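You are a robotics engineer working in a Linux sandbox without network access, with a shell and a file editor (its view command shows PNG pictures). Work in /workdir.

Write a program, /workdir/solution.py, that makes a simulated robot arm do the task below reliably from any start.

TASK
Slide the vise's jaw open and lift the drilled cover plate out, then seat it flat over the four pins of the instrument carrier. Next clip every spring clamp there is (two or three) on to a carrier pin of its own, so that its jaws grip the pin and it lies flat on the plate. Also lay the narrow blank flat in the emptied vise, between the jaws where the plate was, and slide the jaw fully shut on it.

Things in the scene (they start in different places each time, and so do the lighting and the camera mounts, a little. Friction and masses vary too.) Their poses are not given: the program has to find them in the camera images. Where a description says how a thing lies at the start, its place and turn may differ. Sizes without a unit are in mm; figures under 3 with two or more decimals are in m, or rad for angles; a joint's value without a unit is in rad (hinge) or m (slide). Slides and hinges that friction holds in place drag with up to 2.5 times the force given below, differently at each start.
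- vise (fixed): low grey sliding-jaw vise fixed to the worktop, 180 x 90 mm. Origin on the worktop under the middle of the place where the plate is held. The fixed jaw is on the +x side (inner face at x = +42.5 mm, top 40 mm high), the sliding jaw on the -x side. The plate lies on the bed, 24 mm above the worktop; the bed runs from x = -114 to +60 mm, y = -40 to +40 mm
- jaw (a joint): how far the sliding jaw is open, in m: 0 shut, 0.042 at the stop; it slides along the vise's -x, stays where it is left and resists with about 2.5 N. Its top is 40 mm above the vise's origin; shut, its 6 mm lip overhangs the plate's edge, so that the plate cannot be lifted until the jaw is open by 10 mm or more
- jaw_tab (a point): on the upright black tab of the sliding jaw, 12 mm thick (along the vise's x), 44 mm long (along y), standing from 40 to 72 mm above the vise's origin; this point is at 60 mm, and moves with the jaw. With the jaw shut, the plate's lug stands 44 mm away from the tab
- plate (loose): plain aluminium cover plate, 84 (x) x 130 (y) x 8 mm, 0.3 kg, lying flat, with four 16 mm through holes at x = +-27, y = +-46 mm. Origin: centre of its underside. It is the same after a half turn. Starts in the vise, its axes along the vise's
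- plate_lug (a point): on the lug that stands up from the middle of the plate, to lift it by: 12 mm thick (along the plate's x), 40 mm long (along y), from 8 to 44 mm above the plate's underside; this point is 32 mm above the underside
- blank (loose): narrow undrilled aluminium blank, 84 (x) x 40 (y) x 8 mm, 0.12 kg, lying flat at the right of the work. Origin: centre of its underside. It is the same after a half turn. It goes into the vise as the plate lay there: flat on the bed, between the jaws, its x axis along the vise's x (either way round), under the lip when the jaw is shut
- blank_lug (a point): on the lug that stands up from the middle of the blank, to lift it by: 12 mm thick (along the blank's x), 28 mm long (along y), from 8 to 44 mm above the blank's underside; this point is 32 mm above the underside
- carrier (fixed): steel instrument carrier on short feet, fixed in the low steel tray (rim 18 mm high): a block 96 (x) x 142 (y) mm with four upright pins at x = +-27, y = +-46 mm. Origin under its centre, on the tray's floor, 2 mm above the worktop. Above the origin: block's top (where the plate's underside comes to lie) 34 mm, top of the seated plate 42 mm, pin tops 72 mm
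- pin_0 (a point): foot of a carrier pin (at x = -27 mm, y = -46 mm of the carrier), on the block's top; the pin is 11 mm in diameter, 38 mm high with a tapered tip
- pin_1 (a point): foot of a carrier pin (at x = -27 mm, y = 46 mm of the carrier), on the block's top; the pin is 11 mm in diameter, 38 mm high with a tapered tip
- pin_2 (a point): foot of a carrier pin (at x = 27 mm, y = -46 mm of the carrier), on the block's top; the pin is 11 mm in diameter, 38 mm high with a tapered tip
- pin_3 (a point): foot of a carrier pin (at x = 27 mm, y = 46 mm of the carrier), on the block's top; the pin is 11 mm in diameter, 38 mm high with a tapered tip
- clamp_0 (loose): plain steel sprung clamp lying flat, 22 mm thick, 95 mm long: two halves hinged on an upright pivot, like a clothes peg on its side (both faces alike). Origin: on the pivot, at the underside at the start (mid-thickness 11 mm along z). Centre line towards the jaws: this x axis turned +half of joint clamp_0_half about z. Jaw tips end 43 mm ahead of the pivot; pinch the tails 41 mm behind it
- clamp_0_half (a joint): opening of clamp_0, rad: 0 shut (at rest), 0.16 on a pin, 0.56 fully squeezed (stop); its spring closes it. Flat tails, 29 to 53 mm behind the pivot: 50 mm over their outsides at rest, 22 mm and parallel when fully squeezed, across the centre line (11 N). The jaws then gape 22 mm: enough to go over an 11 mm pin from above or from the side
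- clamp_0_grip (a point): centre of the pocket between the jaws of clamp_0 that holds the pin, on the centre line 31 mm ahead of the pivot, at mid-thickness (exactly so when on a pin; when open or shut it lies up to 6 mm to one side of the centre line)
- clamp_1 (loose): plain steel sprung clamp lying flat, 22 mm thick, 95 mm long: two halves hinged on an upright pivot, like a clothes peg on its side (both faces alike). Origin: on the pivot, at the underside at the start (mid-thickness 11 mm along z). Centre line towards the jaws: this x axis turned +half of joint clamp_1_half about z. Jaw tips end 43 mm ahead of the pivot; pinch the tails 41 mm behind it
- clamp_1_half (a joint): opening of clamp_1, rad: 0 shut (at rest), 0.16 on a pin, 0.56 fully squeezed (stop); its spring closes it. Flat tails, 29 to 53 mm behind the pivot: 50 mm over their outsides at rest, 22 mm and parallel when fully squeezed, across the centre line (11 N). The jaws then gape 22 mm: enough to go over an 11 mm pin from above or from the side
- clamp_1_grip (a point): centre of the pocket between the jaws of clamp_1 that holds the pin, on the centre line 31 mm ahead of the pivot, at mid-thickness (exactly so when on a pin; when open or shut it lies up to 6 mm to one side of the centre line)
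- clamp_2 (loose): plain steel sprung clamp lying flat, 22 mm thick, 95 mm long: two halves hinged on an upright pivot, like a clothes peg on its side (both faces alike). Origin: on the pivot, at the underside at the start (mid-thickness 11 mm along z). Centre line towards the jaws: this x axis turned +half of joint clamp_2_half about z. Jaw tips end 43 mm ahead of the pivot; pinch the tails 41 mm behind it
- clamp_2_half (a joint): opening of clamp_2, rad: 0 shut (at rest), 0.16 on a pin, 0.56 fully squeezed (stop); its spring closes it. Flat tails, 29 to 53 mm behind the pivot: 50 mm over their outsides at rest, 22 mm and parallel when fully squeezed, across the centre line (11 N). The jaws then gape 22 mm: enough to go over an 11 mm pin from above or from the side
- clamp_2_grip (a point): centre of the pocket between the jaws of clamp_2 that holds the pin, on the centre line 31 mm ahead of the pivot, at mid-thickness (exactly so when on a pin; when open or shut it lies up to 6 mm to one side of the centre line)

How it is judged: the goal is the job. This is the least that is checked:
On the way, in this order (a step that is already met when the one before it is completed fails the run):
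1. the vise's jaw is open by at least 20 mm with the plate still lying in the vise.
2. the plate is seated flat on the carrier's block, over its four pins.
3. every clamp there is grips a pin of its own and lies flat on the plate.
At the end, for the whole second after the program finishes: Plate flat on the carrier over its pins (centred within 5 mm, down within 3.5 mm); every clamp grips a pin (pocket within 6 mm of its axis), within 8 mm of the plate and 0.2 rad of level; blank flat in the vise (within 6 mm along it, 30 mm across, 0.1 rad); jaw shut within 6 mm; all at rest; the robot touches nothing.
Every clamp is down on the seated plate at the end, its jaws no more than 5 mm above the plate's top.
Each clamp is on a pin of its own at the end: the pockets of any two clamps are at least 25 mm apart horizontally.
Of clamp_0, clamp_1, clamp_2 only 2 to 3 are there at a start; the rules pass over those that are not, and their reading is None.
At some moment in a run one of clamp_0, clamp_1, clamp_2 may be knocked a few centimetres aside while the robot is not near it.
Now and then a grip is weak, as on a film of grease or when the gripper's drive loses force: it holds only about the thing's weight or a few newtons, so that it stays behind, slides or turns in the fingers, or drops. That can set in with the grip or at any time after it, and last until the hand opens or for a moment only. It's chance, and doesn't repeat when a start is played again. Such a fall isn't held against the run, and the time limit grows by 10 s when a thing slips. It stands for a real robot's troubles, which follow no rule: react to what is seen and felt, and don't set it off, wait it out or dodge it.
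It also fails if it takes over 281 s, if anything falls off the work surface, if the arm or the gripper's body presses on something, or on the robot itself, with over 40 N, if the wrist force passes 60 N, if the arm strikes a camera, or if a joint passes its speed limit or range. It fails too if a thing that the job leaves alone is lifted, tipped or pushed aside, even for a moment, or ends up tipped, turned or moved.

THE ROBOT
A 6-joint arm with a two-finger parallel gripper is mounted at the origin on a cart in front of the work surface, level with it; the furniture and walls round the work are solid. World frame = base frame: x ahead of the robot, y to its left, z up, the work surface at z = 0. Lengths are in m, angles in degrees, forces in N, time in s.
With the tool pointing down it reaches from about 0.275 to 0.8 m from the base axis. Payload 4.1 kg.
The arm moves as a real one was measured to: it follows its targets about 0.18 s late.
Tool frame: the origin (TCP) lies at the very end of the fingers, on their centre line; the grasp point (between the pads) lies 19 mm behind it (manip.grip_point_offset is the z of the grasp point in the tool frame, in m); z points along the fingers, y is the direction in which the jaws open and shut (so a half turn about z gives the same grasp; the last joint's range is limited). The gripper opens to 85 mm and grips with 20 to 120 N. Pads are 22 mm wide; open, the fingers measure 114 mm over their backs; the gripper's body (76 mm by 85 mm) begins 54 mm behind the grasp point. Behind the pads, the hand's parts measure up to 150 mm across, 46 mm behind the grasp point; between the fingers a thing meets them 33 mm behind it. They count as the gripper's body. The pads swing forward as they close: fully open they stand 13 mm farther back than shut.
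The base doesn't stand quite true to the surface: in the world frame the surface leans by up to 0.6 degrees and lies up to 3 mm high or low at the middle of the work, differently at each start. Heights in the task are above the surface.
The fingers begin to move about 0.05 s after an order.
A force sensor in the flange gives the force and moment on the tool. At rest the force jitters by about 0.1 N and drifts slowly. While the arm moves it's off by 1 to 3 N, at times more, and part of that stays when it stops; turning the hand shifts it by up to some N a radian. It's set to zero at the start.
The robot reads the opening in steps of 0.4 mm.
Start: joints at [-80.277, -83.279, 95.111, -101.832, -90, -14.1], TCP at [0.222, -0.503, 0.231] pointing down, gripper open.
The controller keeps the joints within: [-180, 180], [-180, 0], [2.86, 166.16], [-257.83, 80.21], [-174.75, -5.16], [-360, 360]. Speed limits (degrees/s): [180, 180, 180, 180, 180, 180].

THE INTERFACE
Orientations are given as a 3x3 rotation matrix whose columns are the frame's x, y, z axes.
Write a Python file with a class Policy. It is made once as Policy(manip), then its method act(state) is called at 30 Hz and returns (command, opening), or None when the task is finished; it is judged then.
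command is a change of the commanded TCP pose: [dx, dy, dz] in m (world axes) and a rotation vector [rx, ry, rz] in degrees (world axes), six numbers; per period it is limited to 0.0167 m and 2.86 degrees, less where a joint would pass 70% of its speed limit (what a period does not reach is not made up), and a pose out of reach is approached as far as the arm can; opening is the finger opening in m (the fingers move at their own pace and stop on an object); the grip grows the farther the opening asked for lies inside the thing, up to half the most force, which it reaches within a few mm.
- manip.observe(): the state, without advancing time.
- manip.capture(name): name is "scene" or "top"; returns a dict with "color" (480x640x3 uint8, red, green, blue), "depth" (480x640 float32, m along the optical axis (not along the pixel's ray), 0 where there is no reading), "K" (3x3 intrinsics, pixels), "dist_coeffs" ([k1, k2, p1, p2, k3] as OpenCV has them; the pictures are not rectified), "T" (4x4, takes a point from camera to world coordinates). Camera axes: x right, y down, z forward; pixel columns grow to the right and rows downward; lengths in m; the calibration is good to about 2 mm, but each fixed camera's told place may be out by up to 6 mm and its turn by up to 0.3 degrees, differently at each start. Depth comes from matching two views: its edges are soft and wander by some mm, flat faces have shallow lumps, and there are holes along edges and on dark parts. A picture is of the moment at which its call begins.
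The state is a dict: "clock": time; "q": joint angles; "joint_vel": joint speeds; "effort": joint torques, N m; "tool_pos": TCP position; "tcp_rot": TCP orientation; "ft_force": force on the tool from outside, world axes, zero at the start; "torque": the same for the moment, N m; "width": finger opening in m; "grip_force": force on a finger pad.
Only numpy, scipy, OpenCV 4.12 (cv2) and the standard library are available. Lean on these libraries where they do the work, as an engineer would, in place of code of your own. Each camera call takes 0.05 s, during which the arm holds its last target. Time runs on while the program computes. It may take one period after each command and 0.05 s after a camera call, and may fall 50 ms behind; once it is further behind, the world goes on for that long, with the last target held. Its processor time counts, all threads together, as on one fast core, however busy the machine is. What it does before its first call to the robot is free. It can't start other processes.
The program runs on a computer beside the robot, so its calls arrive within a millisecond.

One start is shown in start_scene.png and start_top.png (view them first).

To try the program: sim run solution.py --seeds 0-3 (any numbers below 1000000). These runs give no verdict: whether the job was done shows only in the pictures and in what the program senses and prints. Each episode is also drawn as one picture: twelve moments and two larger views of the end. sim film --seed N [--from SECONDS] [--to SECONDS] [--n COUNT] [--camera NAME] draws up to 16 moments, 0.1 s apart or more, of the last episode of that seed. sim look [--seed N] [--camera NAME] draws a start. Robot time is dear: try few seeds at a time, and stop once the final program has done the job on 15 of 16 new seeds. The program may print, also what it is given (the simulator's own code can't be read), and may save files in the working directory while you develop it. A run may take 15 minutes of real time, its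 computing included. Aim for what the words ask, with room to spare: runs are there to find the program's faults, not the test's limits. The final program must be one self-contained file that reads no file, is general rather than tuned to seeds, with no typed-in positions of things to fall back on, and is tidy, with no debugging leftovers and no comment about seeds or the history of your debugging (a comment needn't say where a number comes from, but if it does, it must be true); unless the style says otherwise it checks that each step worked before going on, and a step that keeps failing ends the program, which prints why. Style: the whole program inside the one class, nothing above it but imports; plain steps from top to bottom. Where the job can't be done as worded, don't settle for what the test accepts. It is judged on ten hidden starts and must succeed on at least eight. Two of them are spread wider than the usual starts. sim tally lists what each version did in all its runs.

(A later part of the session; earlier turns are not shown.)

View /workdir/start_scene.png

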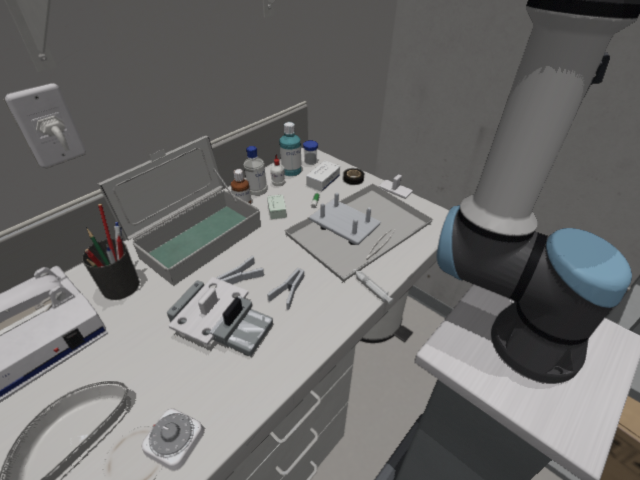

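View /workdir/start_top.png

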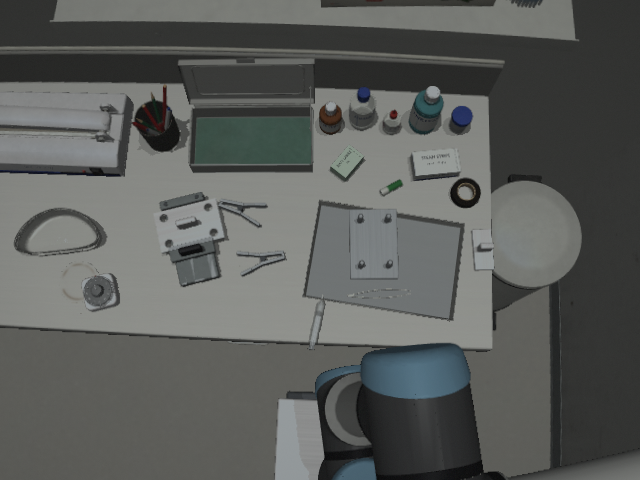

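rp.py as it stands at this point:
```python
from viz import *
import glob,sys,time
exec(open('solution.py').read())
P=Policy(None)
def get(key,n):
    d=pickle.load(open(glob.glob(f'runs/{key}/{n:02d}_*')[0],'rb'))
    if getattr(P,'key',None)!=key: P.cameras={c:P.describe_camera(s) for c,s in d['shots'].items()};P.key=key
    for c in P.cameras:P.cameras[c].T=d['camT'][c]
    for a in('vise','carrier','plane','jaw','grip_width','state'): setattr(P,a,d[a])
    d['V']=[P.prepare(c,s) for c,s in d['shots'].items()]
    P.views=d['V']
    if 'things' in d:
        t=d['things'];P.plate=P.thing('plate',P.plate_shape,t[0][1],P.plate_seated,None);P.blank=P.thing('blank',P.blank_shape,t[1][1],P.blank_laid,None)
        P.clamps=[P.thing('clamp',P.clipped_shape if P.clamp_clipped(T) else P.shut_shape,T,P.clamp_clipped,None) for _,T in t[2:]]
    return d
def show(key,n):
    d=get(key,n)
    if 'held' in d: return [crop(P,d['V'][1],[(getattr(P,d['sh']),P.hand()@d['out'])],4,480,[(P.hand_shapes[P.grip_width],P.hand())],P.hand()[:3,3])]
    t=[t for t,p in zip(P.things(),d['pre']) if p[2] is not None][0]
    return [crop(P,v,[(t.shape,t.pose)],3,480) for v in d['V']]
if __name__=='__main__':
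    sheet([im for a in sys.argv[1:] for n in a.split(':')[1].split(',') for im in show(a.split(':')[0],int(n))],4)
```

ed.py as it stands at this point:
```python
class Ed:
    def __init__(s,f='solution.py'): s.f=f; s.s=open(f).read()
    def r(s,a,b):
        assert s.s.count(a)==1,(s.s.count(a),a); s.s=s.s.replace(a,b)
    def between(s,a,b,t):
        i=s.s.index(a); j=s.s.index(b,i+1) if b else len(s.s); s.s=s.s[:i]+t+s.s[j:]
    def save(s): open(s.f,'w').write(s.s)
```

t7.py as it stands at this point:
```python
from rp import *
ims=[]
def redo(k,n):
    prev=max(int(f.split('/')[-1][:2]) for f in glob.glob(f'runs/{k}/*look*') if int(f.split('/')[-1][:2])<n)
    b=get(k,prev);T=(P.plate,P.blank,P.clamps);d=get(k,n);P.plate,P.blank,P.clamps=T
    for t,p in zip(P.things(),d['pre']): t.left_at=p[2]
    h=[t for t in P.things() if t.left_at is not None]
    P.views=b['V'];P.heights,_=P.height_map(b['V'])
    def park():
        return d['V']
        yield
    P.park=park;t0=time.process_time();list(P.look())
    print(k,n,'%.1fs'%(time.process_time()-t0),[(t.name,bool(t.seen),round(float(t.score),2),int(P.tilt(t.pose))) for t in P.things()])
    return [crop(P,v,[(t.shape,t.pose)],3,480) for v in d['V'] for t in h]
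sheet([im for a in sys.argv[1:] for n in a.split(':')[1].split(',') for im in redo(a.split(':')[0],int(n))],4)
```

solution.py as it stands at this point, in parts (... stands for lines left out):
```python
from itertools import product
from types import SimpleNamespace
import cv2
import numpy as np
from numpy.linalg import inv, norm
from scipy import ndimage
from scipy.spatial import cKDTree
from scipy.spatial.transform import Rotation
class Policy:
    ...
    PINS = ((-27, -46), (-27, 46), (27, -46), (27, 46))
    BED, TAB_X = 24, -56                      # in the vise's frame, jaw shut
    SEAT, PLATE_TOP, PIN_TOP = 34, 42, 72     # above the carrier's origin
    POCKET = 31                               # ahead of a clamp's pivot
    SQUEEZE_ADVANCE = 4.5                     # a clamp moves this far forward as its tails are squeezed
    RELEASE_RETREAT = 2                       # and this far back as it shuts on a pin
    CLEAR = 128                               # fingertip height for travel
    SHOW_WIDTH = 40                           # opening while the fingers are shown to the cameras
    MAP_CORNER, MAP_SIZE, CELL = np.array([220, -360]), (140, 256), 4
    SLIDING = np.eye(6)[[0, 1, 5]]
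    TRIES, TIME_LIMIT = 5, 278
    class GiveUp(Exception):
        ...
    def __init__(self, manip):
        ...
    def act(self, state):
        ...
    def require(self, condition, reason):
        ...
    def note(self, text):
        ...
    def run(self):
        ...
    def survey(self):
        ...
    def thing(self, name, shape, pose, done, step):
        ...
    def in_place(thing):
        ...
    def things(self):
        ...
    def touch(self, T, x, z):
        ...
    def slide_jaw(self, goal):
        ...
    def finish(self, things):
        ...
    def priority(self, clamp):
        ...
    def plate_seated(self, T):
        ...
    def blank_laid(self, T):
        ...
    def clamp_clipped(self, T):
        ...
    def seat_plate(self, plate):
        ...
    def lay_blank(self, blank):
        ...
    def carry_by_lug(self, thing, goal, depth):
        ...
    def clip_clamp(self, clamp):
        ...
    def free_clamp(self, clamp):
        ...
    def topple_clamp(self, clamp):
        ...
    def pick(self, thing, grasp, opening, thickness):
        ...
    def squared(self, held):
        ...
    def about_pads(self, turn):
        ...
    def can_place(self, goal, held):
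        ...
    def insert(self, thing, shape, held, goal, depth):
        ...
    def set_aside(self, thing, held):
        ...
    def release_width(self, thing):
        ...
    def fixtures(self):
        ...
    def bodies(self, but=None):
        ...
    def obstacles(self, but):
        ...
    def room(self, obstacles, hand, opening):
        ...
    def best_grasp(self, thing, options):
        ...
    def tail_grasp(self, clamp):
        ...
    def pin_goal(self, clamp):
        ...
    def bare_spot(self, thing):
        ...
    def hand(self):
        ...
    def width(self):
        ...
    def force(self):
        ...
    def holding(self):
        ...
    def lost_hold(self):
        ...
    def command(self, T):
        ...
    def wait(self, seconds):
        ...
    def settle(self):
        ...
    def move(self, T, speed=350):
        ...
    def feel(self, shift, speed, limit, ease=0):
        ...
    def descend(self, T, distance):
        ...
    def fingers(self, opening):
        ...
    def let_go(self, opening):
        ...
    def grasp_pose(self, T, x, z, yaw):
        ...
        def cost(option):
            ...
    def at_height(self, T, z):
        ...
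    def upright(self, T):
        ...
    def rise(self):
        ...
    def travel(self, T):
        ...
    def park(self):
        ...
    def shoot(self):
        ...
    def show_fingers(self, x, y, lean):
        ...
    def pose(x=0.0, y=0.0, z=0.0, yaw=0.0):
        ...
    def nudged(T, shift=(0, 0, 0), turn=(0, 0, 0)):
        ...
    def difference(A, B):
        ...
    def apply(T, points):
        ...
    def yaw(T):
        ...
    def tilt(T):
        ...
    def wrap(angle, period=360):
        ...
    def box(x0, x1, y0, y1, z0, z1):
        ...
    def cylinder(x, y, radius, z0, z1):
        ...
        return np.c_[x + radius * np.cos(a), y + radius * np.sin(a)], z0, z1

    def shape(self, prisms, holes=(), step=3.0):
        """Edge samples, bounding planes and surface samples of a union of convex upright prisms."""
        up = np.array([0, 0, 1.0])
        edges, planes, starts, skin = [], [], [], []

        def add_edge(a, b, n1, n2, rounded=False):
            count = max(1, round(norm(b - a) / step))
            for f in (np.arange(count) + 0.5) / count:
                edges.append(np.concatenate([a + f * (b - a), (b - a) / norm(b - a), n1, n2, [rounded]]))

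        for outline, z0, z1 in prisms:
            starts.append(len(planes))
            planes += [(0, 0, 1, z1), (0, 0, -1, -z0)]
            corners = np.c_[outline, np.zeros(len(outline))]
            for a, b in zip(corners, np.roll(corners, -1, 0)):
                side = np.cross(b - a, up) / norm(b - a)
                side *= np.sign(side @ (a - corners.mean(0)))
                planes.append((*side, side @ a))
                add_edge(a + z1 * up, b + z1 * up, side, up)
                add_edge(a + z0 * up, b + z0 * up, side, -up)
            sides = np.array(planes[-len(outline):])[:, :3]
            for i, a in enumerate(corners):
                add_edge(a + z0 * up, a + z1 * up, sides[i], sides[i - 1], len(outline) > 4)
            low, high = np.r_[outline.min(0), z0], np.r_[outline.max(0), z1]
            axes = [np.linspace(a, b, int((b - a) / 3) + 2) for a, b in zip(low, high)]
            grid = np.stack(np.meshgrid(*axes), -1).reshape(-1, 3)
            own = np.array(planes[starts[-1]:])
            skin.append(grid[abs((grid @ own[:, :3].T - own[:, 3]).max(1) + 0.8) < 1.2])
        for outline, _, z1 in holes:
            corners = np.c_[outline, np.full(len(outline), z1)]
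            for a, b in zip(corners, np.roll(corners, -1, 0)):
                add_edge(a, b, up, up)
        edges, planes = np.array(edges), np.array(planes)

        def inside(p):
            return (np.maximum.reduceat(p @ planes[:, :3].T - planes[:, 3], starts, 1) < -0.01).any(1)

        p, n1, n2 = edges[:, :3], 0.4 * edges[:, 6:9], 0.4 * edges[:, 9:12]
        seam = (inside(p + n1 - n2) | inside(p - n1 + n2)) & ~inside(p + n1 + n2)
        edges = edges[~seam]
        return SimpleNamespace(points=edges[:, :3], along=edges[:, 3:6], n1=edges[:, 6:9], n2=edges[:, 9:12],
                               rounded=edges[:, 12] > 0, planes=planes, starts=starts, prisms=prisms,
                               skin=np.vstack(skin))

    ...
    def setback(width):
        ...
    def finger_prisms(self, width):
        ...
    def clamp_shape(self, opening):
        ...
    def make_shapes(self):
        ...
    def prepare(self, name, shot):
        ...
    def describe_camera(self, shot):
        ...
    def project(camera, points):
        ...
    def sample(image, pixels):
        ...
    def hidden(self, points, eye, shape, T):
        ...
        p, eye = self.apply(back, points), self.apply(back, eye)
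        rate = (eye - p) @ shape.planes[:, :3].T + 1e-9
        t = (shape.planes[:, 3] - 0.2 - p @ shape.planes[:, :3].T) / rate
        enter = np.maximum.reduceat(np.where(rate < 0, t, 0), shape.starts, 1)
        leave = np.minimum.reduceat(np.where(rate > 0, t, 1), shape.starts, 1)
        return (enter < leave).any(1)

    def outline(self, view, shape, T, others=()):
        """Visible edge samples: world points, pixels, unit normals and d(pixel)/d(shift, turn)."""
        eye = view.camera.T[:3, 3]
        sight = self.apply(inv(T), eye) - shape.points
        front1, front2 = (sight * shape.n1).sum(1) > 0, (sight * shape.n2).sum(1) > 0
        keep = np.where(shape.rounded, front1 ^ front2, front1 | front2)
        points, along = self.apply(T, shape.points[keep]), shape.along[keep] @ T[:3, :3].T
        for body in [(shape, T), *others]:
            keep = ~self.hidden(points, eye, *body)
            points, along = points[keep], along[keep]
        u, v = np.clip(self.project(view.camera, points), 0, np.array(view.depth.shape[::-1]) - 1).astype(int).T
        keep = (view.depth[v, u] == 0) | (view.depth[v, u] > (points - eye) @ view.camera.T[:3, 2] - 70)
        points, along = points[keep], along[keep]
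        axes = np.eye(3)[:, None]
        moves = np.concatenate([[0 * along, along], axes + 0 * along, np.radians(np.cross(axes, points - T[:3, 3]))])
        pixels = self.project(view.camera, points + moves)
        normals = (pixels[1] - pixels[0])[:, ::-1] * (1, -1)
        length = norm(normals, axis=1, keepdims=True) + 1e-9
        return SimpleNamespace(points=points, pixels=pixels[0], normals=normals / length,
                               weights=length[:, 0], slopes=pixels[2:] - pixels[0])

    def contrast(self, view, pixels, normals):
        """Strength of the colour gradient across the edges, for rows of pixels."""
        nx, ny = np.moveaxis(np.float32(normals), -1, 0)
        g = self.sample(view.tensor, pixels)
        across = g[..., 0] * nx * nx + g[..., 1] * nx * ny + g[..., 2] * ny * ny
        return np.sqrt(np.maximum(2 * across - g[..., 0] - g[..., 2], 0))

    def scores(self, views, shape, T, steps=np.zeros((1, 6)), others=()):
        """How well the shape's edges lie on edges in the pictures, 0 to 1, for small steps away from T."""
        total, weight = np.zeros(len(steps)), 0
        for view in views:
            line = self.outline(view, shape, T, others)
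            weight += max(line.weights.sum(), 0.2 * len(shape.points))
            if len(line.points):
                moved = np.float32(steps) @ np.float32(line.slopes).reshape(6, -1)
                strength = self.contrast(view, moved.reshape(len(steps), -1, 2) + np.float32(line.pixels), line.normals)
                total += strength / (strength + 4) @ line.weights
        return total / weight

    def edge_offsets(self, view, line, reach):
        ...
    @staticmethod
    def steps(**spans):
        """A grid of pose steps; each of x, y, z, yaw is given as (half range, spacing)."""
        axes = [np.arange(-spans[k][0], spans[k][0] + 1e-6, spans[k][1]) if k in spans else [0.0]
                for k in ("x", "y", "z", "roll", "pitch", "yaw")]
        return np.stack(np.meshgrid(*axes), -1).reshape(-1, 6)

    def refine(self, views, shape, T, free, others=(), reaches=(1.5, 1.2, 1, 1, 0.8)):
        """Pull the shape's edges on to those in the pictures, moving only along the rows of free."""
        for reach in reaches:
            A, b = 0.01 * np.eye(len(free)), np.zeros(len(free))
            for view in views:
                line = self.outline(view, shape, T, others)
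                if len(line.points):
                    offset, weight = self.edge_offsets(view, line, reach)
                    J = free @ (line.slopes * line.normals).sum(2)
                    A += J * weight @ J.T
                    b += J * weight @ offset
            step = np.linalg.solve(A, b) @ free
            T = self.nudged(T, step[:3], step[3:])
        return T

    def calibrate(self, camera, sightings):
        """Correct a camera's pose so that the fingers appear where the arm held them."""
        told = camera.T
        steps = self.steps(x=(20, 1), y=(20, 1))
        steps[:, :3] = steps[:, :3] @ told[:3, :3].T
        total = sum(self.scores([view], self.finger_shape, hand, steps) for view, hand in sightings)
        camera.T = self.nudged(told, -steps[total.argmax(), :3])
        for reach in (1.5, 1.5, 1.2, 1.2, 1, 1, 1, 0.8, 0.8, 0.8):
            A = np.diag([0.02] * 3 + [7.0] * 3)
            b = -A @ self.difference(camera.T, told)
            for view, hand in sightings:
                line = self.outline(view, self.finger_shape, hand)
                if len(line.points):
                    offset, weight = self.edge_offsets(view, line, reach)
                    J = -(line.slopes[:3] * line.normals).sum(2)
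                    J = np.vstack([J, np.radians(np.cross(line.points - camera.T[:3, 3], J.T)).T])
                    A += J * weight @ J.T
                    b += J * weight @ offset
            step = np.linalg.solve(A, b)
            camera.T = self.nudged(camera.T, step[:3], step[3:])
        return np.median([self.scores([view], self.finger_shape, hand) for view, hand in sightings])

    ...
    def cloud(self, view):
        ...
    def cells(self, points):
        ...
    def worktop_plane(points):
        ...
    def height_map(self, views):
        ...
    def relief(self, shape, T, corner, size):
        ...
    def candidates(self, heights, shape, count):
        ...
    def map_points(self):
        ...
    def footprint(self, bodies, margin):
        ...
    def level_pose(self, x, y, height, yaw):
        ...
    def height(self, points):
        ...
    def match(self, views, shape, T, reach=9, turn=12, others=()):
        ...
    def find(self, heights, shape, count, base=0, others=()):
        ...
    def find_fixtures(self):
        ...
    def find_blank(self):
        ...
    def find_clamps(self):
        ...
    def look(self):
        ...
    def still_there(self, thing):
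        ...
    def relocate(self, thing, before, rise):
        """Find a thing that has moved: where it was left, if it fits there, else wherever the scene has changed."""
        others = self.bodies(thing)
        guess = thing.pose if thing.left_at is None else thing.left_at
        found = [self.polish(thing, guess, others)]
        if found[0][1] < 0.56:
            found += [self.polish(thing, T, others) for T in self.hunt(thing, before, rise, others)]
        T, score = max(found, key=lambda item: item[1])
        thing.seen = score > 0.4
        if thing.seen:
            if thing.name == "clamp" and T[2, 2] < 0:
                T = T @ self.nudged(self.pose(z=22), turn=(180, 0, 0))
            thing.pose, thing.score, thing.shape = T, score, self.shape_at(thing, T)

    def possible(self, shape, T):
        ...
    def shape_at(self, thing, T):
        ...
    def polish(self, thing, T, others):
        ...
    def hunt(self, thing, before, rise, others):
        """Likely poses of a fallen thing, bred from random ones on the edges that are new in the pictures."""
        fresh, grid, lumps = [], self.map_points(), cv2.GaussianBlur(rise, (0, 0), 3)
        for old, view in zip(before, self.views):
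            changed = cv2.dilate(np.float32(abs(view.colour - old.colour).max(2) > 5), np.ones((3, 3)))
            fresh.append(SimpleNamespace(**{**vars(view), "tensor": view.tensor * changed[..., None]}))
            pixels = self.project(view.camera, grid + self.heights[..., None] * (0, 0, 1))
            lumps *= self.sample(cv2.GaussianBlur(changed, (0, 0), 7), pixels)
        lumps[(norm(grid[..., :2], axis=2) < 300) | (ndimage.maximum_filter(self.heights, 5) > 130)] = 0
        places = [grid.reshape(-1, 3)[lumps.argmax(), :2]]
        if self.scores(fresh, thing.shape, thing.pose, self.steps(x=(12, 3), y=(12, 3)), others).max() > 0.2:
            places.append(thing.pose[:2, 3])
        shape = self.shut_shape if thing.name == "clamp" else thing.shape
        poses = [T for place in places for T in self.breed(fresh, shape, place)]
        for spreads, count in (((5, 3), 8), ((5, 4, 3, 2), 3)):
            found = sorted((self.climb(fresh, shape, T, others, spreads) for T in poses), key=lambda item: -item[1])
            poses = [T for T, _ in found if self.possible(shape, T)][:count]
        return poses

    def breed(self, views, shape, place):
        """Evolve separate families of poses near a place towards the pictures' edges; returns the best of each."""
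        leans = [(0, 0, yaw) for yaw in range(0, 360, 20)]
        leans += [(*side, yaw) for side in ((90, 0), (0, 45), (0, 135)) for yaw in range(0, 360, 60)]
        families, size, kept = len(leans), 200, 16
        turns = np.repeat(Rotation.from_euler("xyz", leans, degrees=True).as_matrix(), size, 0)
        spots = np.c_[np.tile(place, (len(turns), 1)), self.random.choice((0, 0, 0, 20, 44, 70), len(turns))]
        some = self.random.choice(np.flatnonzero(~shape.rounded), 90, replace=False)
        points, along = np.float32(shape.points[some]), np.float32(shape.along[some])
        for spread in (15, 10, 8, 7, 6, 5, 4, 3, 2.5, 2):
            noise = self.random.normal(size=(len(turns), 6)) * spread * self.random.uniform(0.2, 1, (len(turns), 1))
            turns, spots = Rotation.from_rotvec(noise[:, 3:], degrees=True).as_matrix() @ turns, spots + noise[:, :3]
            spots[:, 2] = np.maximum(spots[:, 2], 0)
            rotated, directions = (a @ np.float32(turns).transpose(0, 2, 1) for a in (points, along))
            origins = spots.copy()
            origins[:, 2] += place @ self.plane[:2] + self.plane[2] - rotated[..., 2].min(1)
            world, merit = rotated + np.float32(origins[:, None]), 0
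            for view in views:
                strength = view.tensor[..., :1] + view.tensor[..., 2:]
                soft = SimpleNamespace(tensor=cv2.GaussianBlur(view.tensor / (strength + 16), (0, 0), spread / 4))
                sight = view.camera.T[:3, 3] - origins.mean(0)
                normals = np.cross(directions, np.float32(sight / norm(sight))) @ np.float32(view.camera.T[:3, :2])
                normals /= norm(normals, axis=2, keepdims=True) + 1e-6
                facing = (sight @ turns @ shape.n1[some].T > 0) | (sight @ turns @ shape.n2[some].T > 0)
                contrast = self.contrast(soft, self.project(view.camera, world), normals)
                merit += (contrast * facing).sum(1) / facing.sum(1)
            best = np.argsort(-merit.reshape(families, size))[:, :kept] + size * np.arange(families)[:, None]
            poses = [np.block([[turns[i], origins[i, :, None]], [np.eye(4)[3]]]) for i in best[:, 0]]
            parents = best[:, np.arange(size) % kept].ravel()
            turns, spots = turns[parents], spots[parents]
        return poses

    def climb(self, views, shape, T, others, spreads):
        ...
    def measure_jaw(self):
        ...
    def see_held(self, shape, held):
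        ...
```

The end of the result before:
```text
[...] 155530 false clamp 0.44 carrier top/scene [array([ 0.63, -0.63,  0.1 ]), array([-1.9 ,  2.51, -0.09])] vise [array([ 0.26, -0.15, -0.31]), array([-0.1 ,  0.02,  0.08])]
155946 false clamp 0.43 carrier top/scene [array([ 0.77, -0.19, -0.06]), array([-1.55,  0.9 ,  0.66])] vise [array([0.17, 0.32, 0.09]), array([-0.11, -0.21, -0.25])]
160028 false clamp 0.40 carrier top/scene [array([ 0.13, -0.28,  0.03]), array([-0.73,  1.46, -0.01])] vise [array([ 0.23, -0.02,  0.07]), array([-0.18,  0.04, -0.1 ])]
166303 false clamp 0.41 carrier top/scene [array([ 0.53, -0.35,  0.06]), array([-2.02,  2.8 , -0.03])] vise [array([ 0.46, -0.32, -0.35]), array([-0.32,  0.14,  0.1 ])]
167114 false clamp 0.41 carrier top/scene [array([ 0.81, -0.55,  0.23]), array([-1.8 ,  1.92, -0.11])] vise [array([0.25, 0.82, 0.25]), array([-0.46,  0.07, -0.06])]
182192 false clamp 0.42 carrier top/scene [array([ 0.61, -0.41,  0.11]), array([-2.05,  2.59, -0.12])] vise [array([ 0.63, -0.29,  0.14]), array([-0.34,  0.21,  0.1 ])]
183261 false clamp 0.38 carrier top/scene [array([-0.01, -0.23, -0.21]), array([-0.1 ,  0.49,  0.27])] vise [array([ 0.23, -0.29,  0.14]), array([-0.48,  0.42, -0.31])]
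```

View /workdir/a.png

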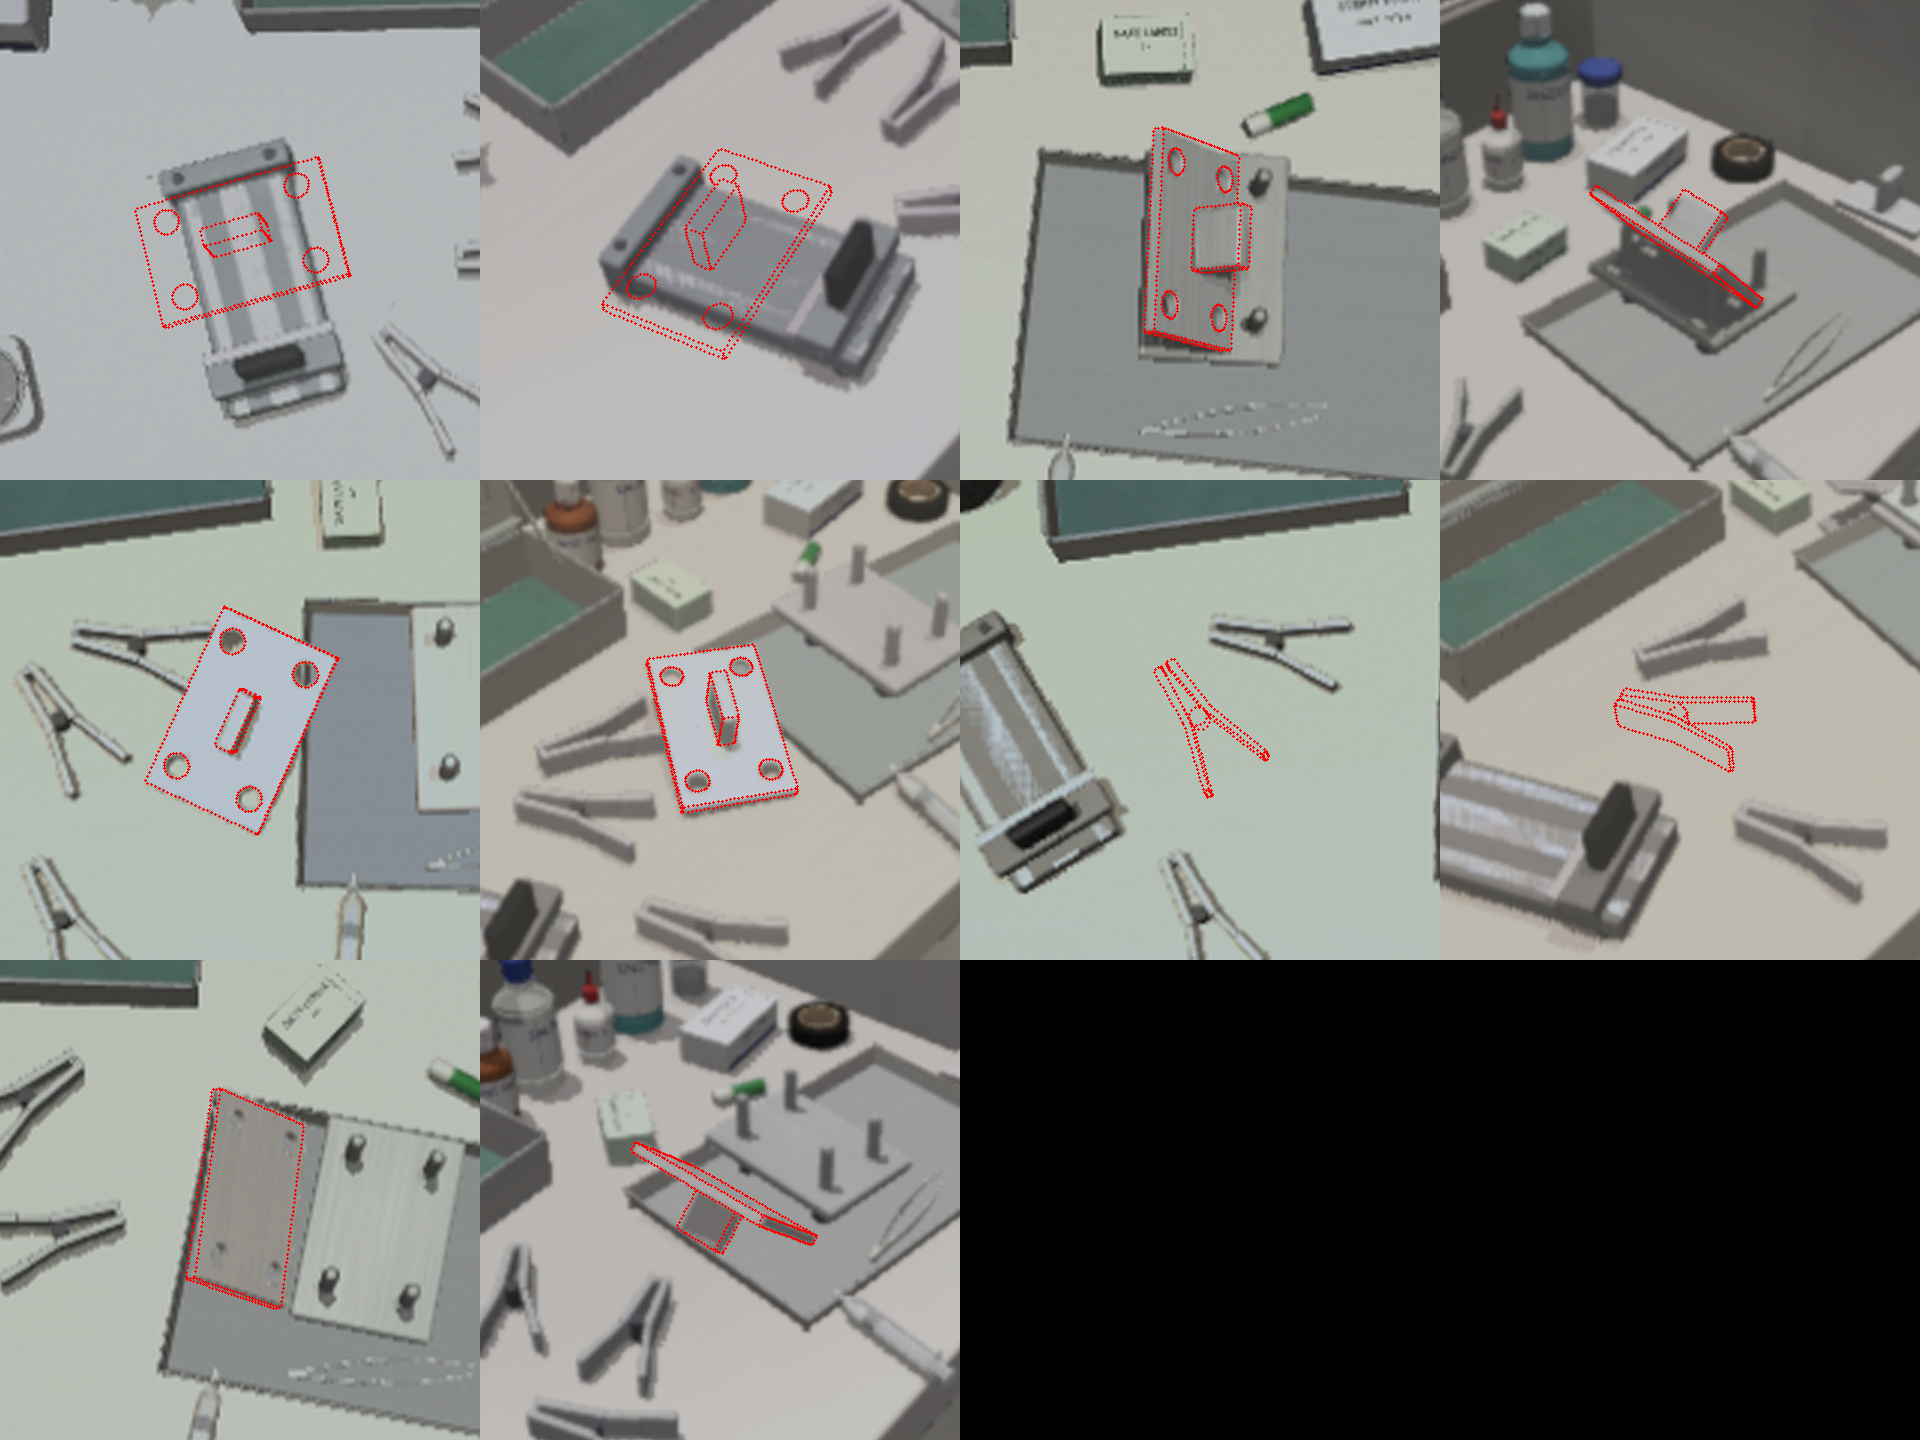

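```bash
cd /workdir; export OPENBLAS_NUM_THREADS=1; cat > t9.py <<'E'
from rp import *
import os
R=[];ims=[]
for k in sorted(os.listdir('runs')):
    d=get(k,7);cam={c:P.cameras[c].T for c in P.cameras};r=[]
    if k in('166303','182192'): ims+=[crop(P,v,[(P.carrier_shape,P.refine([v],P.carrier_shape,P.carrier,P.SLIDING))],10,900) for v in d['V']]
    for n in range(1,7):
        e=get(k,n)
        for c in cam:P.cameras[c].T=cam[c]
        q=[]
        for v in e['V']:
            fr=np.c_[v.camera.T[:3,:2].T,np.zeros((2,3))];T=P.refine([v],P.finger_shape,P.hand(),fr)
            q+=[*(fr@P.difference(T,P.hand())),P.scores([v],P.finger_shape,T)[0]]
        r.append(q)
    R.append(r)
    if k in('148960','155946','160028','183261'):
        d=get(k,9)
        for t in P.things(): print(k,t.name,t.pose[:2,3],np.subtract(*[P.refine([v],t.shape,t.pose,P.SLIDING,P.bodies(t))[:2,3] for v in d['V']]))
print(np.mean(R,0),'\n',np.std(R,0));sheet(ims,2)
E
python3 t9.py
```

View /workdir/a.png

```text
148960 plate [457.56  28.2 ] [ 1.  -1.6]
148960 blank [ 379.96 -222.97] [1.69 0.37]
148960 clamp [394.6  192.19] [0.97 0.86]
148960 clamp [491.66 306.22] [-0.07  0.11]
148960 clamp [528.74 195.68] [ 4.49 -3.61]
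155946 plate [460.94  -0.64] [ 0.65 -0.29]
155946 blank [ 438.62 -237.52] [ 0.66 -0.72]
155946 clamp [533.58 200.95] [0.34 0.24]
155946 clamp [367.93 175.19] [ 0.16 -1.22]
155946 clamp [458.67 229.83] [ 0.52 -0.53]
160028 plate [468.49 -50.82] [ 0.1  -0.64]
160028 blank [ 438.55 -238.44] [0.14 1.13]
160028 clamp [419.03 250.44] [-1.34 -1.88]
160028 clamp [529.  218.7] [ 3.11 -1.75]
183261 plate [464.88 -56.91] [ 0.91 -1.64]
183261 blank [ 430.88 -236.44] [0.76 0.43]
183261 clamp [364.84 168.18] [-0.19 -1.19]
183261 clamp [486.63 220.14] [ 2.42 -1.4 ]
[[ 0.83  0.47  0.5  -0.16  0.33  0.58]
 [ 0.86 -0.12  0.48  0.37 -0.71  0.63]
 [ 0.64 -0.41  0.51  0.25 -0.6   0.67]
 [-0.23  0.13  0.54 -0.31 -0.03  0.54]
 [-0.12 -0.27  0.5   0.16 -0.27  0.56]
 [ 0.04 -0.63  0.53 -0.34 -0.52  0.62]] 
 [[0.28 0.17 0.02 0.92 0.76 0.02]
 [0.28 0.06 0.02 0.42 0.54 0.02]
 [0.24 0.13 0.03 0.25 0.57 0.01]
 [0.33 0.32 0.02 0.46 0.26 0.03]
 [0.19 0.42 0.03 0.25 0.23 0.03]
 [0.15 0.97 0.02 0.47 0.96 0.02]]
```

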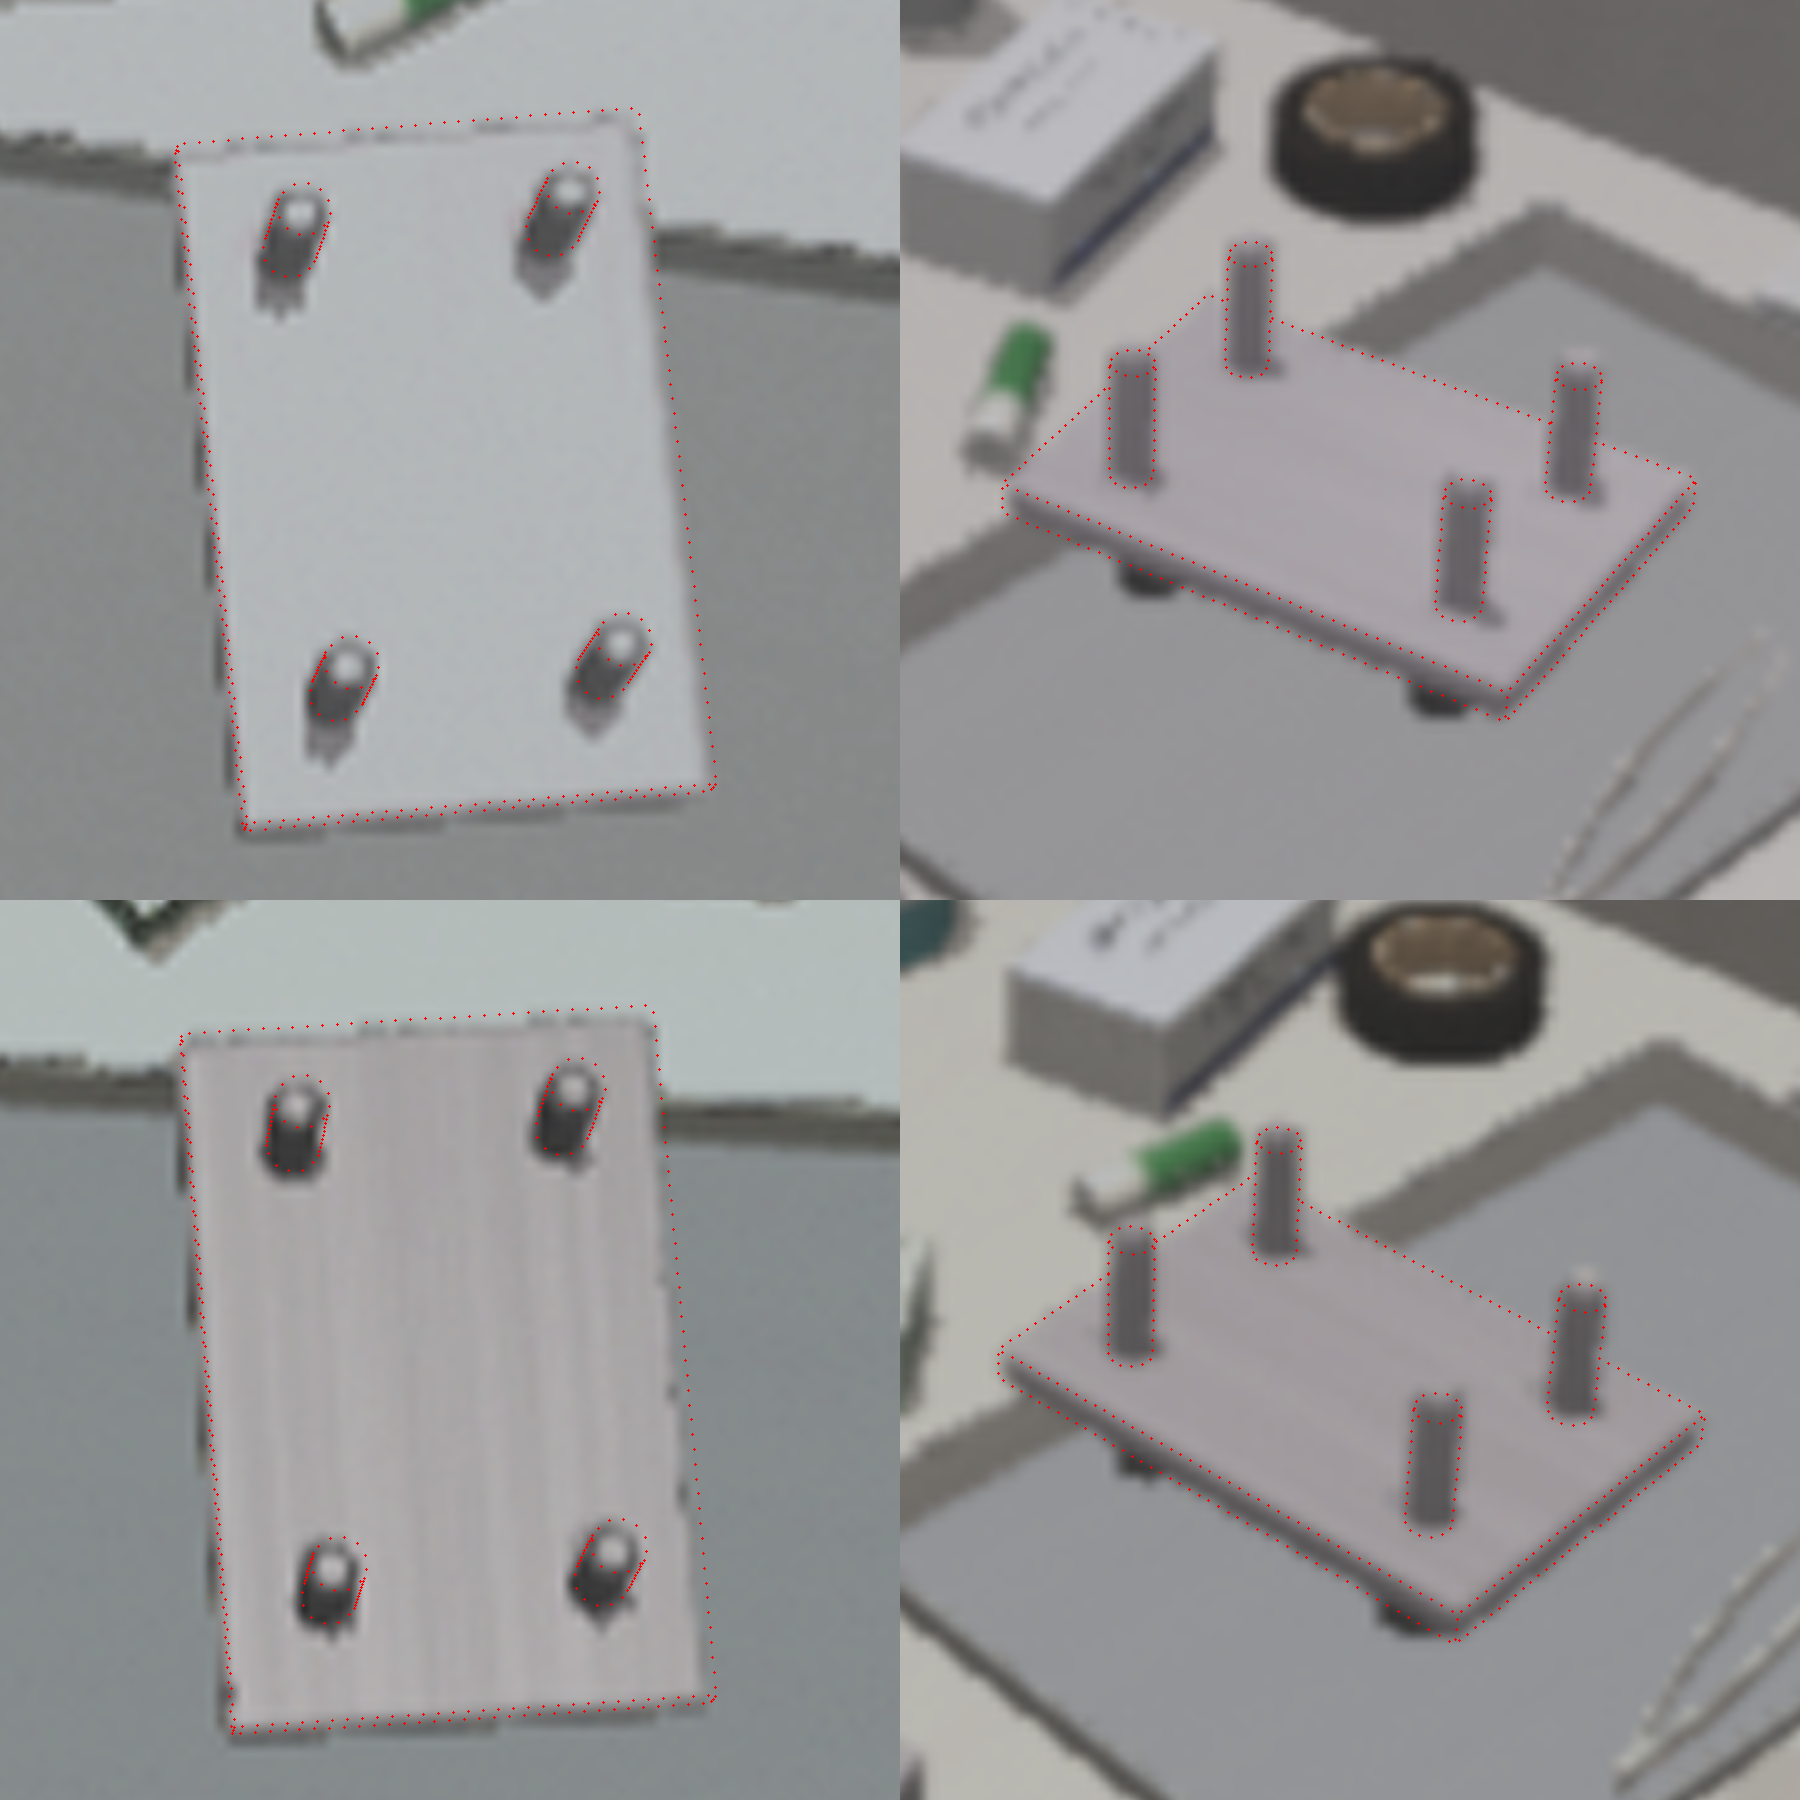

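```bash
cd /workdir; export OPENBLAS_NUM_THREADS=1; python3 - <<'E'
from ed import Ed
e=Ed()
e.r("def add_edge(a, b, n1, n2, rounded=False):","def add_edge(a, b, n1, n2, rounded=False, wall=0):")
e.r("n1, n2, [rounded]]","n1, n2, [rounded, wall]]")
e.r("side, -up)","side, -up, wall=z1 - z0)")
e.r("rounded=edges[:, 12] > 0, planes=planes, starts=starts, prisms=prisms,\n                               skin=","rounded=edges[:, 12] > 0, wall=edges[:, 13], planes=planes, starts=starts,\n                               prisms=prisms, skin=")
e.between("        keep = np.where(shape.rounded","        axes = np.eye(3)",'''        keep = np.flatnonzero(np.where(shape.rounded, front1 ^ front2, front1 | front2))
        points = self.apply(T, shape.points)
        for body in [(shape, T), *others]:
            keep = keep[~self.hidden(points[keep], eye, *body)]
        u, v = np.clip(self.project(view.camera, points[keep]), 0, np.array(view.depth.shape[::-1]) - 1).astype(int).T
        keep = keep[(view.depth[v, u] == 0) | (view.depth[v, u] > (points[keep] - eye) @ view.camera.T[:3, 2] - 70)]
        points, along, wall = points[keep], shape.along[keep] @ T[:3, :3].T, shape.wall[keep]
''')
e.between("        length = norm(normals, axis=1, keepdims","    def contrast",'''        length = norm(normals, axis=1) + 1e-9
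        normals, slopes = normals / length[:, None], pixels[2:] - pixels[0]
        # The foot of a wall that is seen nearly edge-on cannot be told from its top, so it counts for less.
        breadth = wall * abs(T[:3, 2] @ (slopes[:3] * normals).sum(2))
        weights = length * np.where(wall > 0, np.clip(breadth - 1.3, 0, 1), 1)
        return SimpleNamespace(points=points, pixels=pixels[0], normals=normals, weights=weights, slopes=slopes)

''')
e.r("for reach in (1.5, 1.5, 1.2, 1.2, 1, 1, 1, 0.8, 0.8, 0.8):","for reach in np.linspace(1.5, 0.8, 24):")
e.r("reaches=(1.5, 1.2, 1, 1, 0.8)):",")  :".replace("  ",""))
e.s=e.s.replace("others=(), ):","others=()):")
e.r("for reach in reaches:","for reach in np.linspace(1.5, 0.8, 6):")
e.r('''        if found[0][1] < 0.56:
            found += [self.polish(thing, T, others) for T in self.hunt(thing, before, rise, others)]
''','''        for enough in (0.56, 0.5, 0.45, 0.42):
            if max(score for _, score in found) < enough:
                found += [self.polish(thing, T, others) for T in self.hunt(thing, before, rise, others)]
''')
e.r('''        if self.scores(fresh, thing.shape, thing.pose, self.steps(x=(12, 3), y=(12, 3)), others).max() > 0.2:
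''','''        if self.scores(fresh, thing.shape, thing.pose, self.steps(x=(12, 3), y=(12, 3)), others).max() > 0.25:
''')
e.r("for side in ((90, 0), (0, 45), (0, 135)) for yaw in range(0, 360, 60)","for side in ((90, 0), (0, 45), (0, 135)) for yaw in range(0, 360, 40)")
e.save()
E
cat > t10.py <<'E'
from rp import *
import os
for k in sorted(os.listdir('runs')):
    S=[]
    for n in range(1,7): S.append((get(k,n)['V'],P.hand()))
    d=get(k,7);c0,v0=P.carrier,P.vise
    for i,c in enumerate(P.cameras):
        T=d['shots'][c]['T'].copy();T[:3,3]*=1e3;P.cameras[c].T=T;P.calibrate(P.cameras[c],[(v[i],h) for v,h in S])
    P.heights,_=P.height_map(d['V']);P.find_fixtures()
    print(k,P.difference(P.carrier,c0)[[0,1,5]],P.difference(P.vise,v0)[[0,1,5]],'top-scene',*[np.subtract(*[P.refine([v],sh,T,P.SLIDING)[:2,3] for v in d['V']]) for sh,T in[(P.carrier_shape,P.carrier),(P.loaded_shape,P.vise)]],np.array([P.match(d['V'],t.shape,t.pose,others=P.bodies(t))[1] for t in P.things()]))
E
python3 t10.py & python3 t7.py 166303:9 152331:14,14,14; wait
```

```text
148960 [  -0.4     0.73 -179.97] [-0.04  0.07 -0.02] top-scene [ 1.47 -1.78] [ 0.67 -0.54] [0.63 0.5  0.65 0.65 0.61]
152331 [-0.68  0.96 -0.03] [-0.04 -0.04 -0.02] top-scene [ 1.69 -1.66] [-0.03  0.05] [0.67 0.62 0.66 0.58 0.56]
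155530 [ -0.54   1.04 179.97] [-0.07  0.05 -0.08] top-scene [ 2.05 -2.23] [0.24 0.  ] [0.64 0.61 0.68 0.62 0.63]
155946 [-0.11 -0.01  0.12] [ 0.1  -0.23 -0.05] top-scene [ 2.26 -1.04] [0.45 0.46] [0.62 0.54 0.67 0.61 0.65]
160028 [   0.53   -0.43 -179.91] [-0.05  0.   -0.12] top-scene [ 1.63 -2.36] [ 0.34 -0.12] [0.64 0.59 0.63 0.62]
166303 [ -0.56   0.81 179.92] [-0.04  0.06 -0.02] top-scene [ 2.04 -2.64] [ 0.77 -0.31] [0.6  0.58 0.66 0.59 0.65]
167114 [-0.47  0.86 -0.08] [-0.18  0.28  0.2 ] top-scene [ 2.22 -1.85] [0.7  0.64] [0.65 0.62 0.68 0.65]
182192 [ -0.41   0.78 179.88] [-0.04 -0.09 -0.05] top-scene [ 2.24 -2.51] [ 1.08 -0.61] [0.61 0.59 0.67 0.67 0.62]
183261 [ 0.82 -0.93  0.15] [-0.09  0.03 -0.08] top-scene [ 2.12 -2.84] [ 0.69 -0.77] [0.63 0.57 0.64 0.62]
166303 9 34.7s [('plate', False, 0.6, 0), ('blank', True, 0.58, 0), ('clamp', True, 0.66, 0), ('clamp', True, 0.59, 0), ('clamp', True, 0.65, 0)]
152331 14 40.9s [('plate', True, 0.7, 0), ('blank', True, 0.62, 0), ('clamp', True, 0.66, 0), ('clamp', False, 0.57, 0), ('clamp', True, 0.56, 0)]
152331 14 40.7s [('plate', True, 0.7, 0), ('blank', True, 0.62, 0), ('clamp', True, 0.66, 0), ('clamp', False, 0.57, 0), ('clamp', True, 0.56, 0)]
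152331 14 37.2s [('plate', True, 0.7, 0), ('blank', True, 0.62, 0), ('clamp', True, 0.66, 0), ('clamp', False, 0.57, 0), ('clamp', True, 0.56, 0)]
```

```bash
cd /workdir; export OPENBLAS_NUM_THREADS=1; sed -i 's/0.2 \* len(shape.points)/0.1 * len(shape.points)/' solution.py; cat > t11.py <<'E'
from rp import *
for k,a,n in(('152331',11,14),('166303',7,9)):
    b=get(k,a);H0,_=P.height_map(b['V']);d=get(k,n);P.heights,_=P.height_map(d['V'])
    t=[t for t,p in zip(P.things(),d['pre']) if p[2] is not None][0]
    pts=P.apply(t.pose,t.shape.skin);h=P.height(pts)
    print(t.pose[:3,3],h.min(),h.max(),P.possible(t.shape,t.pose),P.scores(d['V'],t.shape,t.pose,others=P.bodies(t)),(h-ndimage.maximum_filter(P.heights,5)[tuple(P.cells(pts)[0].T)]).max(),P.polish(t,t.pose,P.bodies(t))[1])
    P.breed=lambda v,s,p:print('place',p) or []
    P.hunt(t,b['V'],P.heights-H0,P.bodies(t))
    cv2.imwrite(k+'.png',cv2.resize(hcol((P.heights-H0)[::-1,::-1]/1e3,-.02,.03),None,fx=3,fy=3,interpolation=0))
cv2.imwrite('a.png',np.hstack([cv2.imread('152331.png'),cv2.imread('166303.png')]))
E
python3 t11.py; rm 1*.png
```

View /workdir/a.png

```text
[564.92  -3.74  17.68] 2.9402764782203477 50.226454768133166 True [0.57] 19.236640009832385 0.5137263932673028
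place [556.  12.]
place [564.92  -3.74]
[433.37 349.83   2.93] 0.018221184611466157 44.02125982143772 True [0.51] 22.741530667177237 0.5157465680407677
place [360. 328.]
place [433.37 349.83]
```

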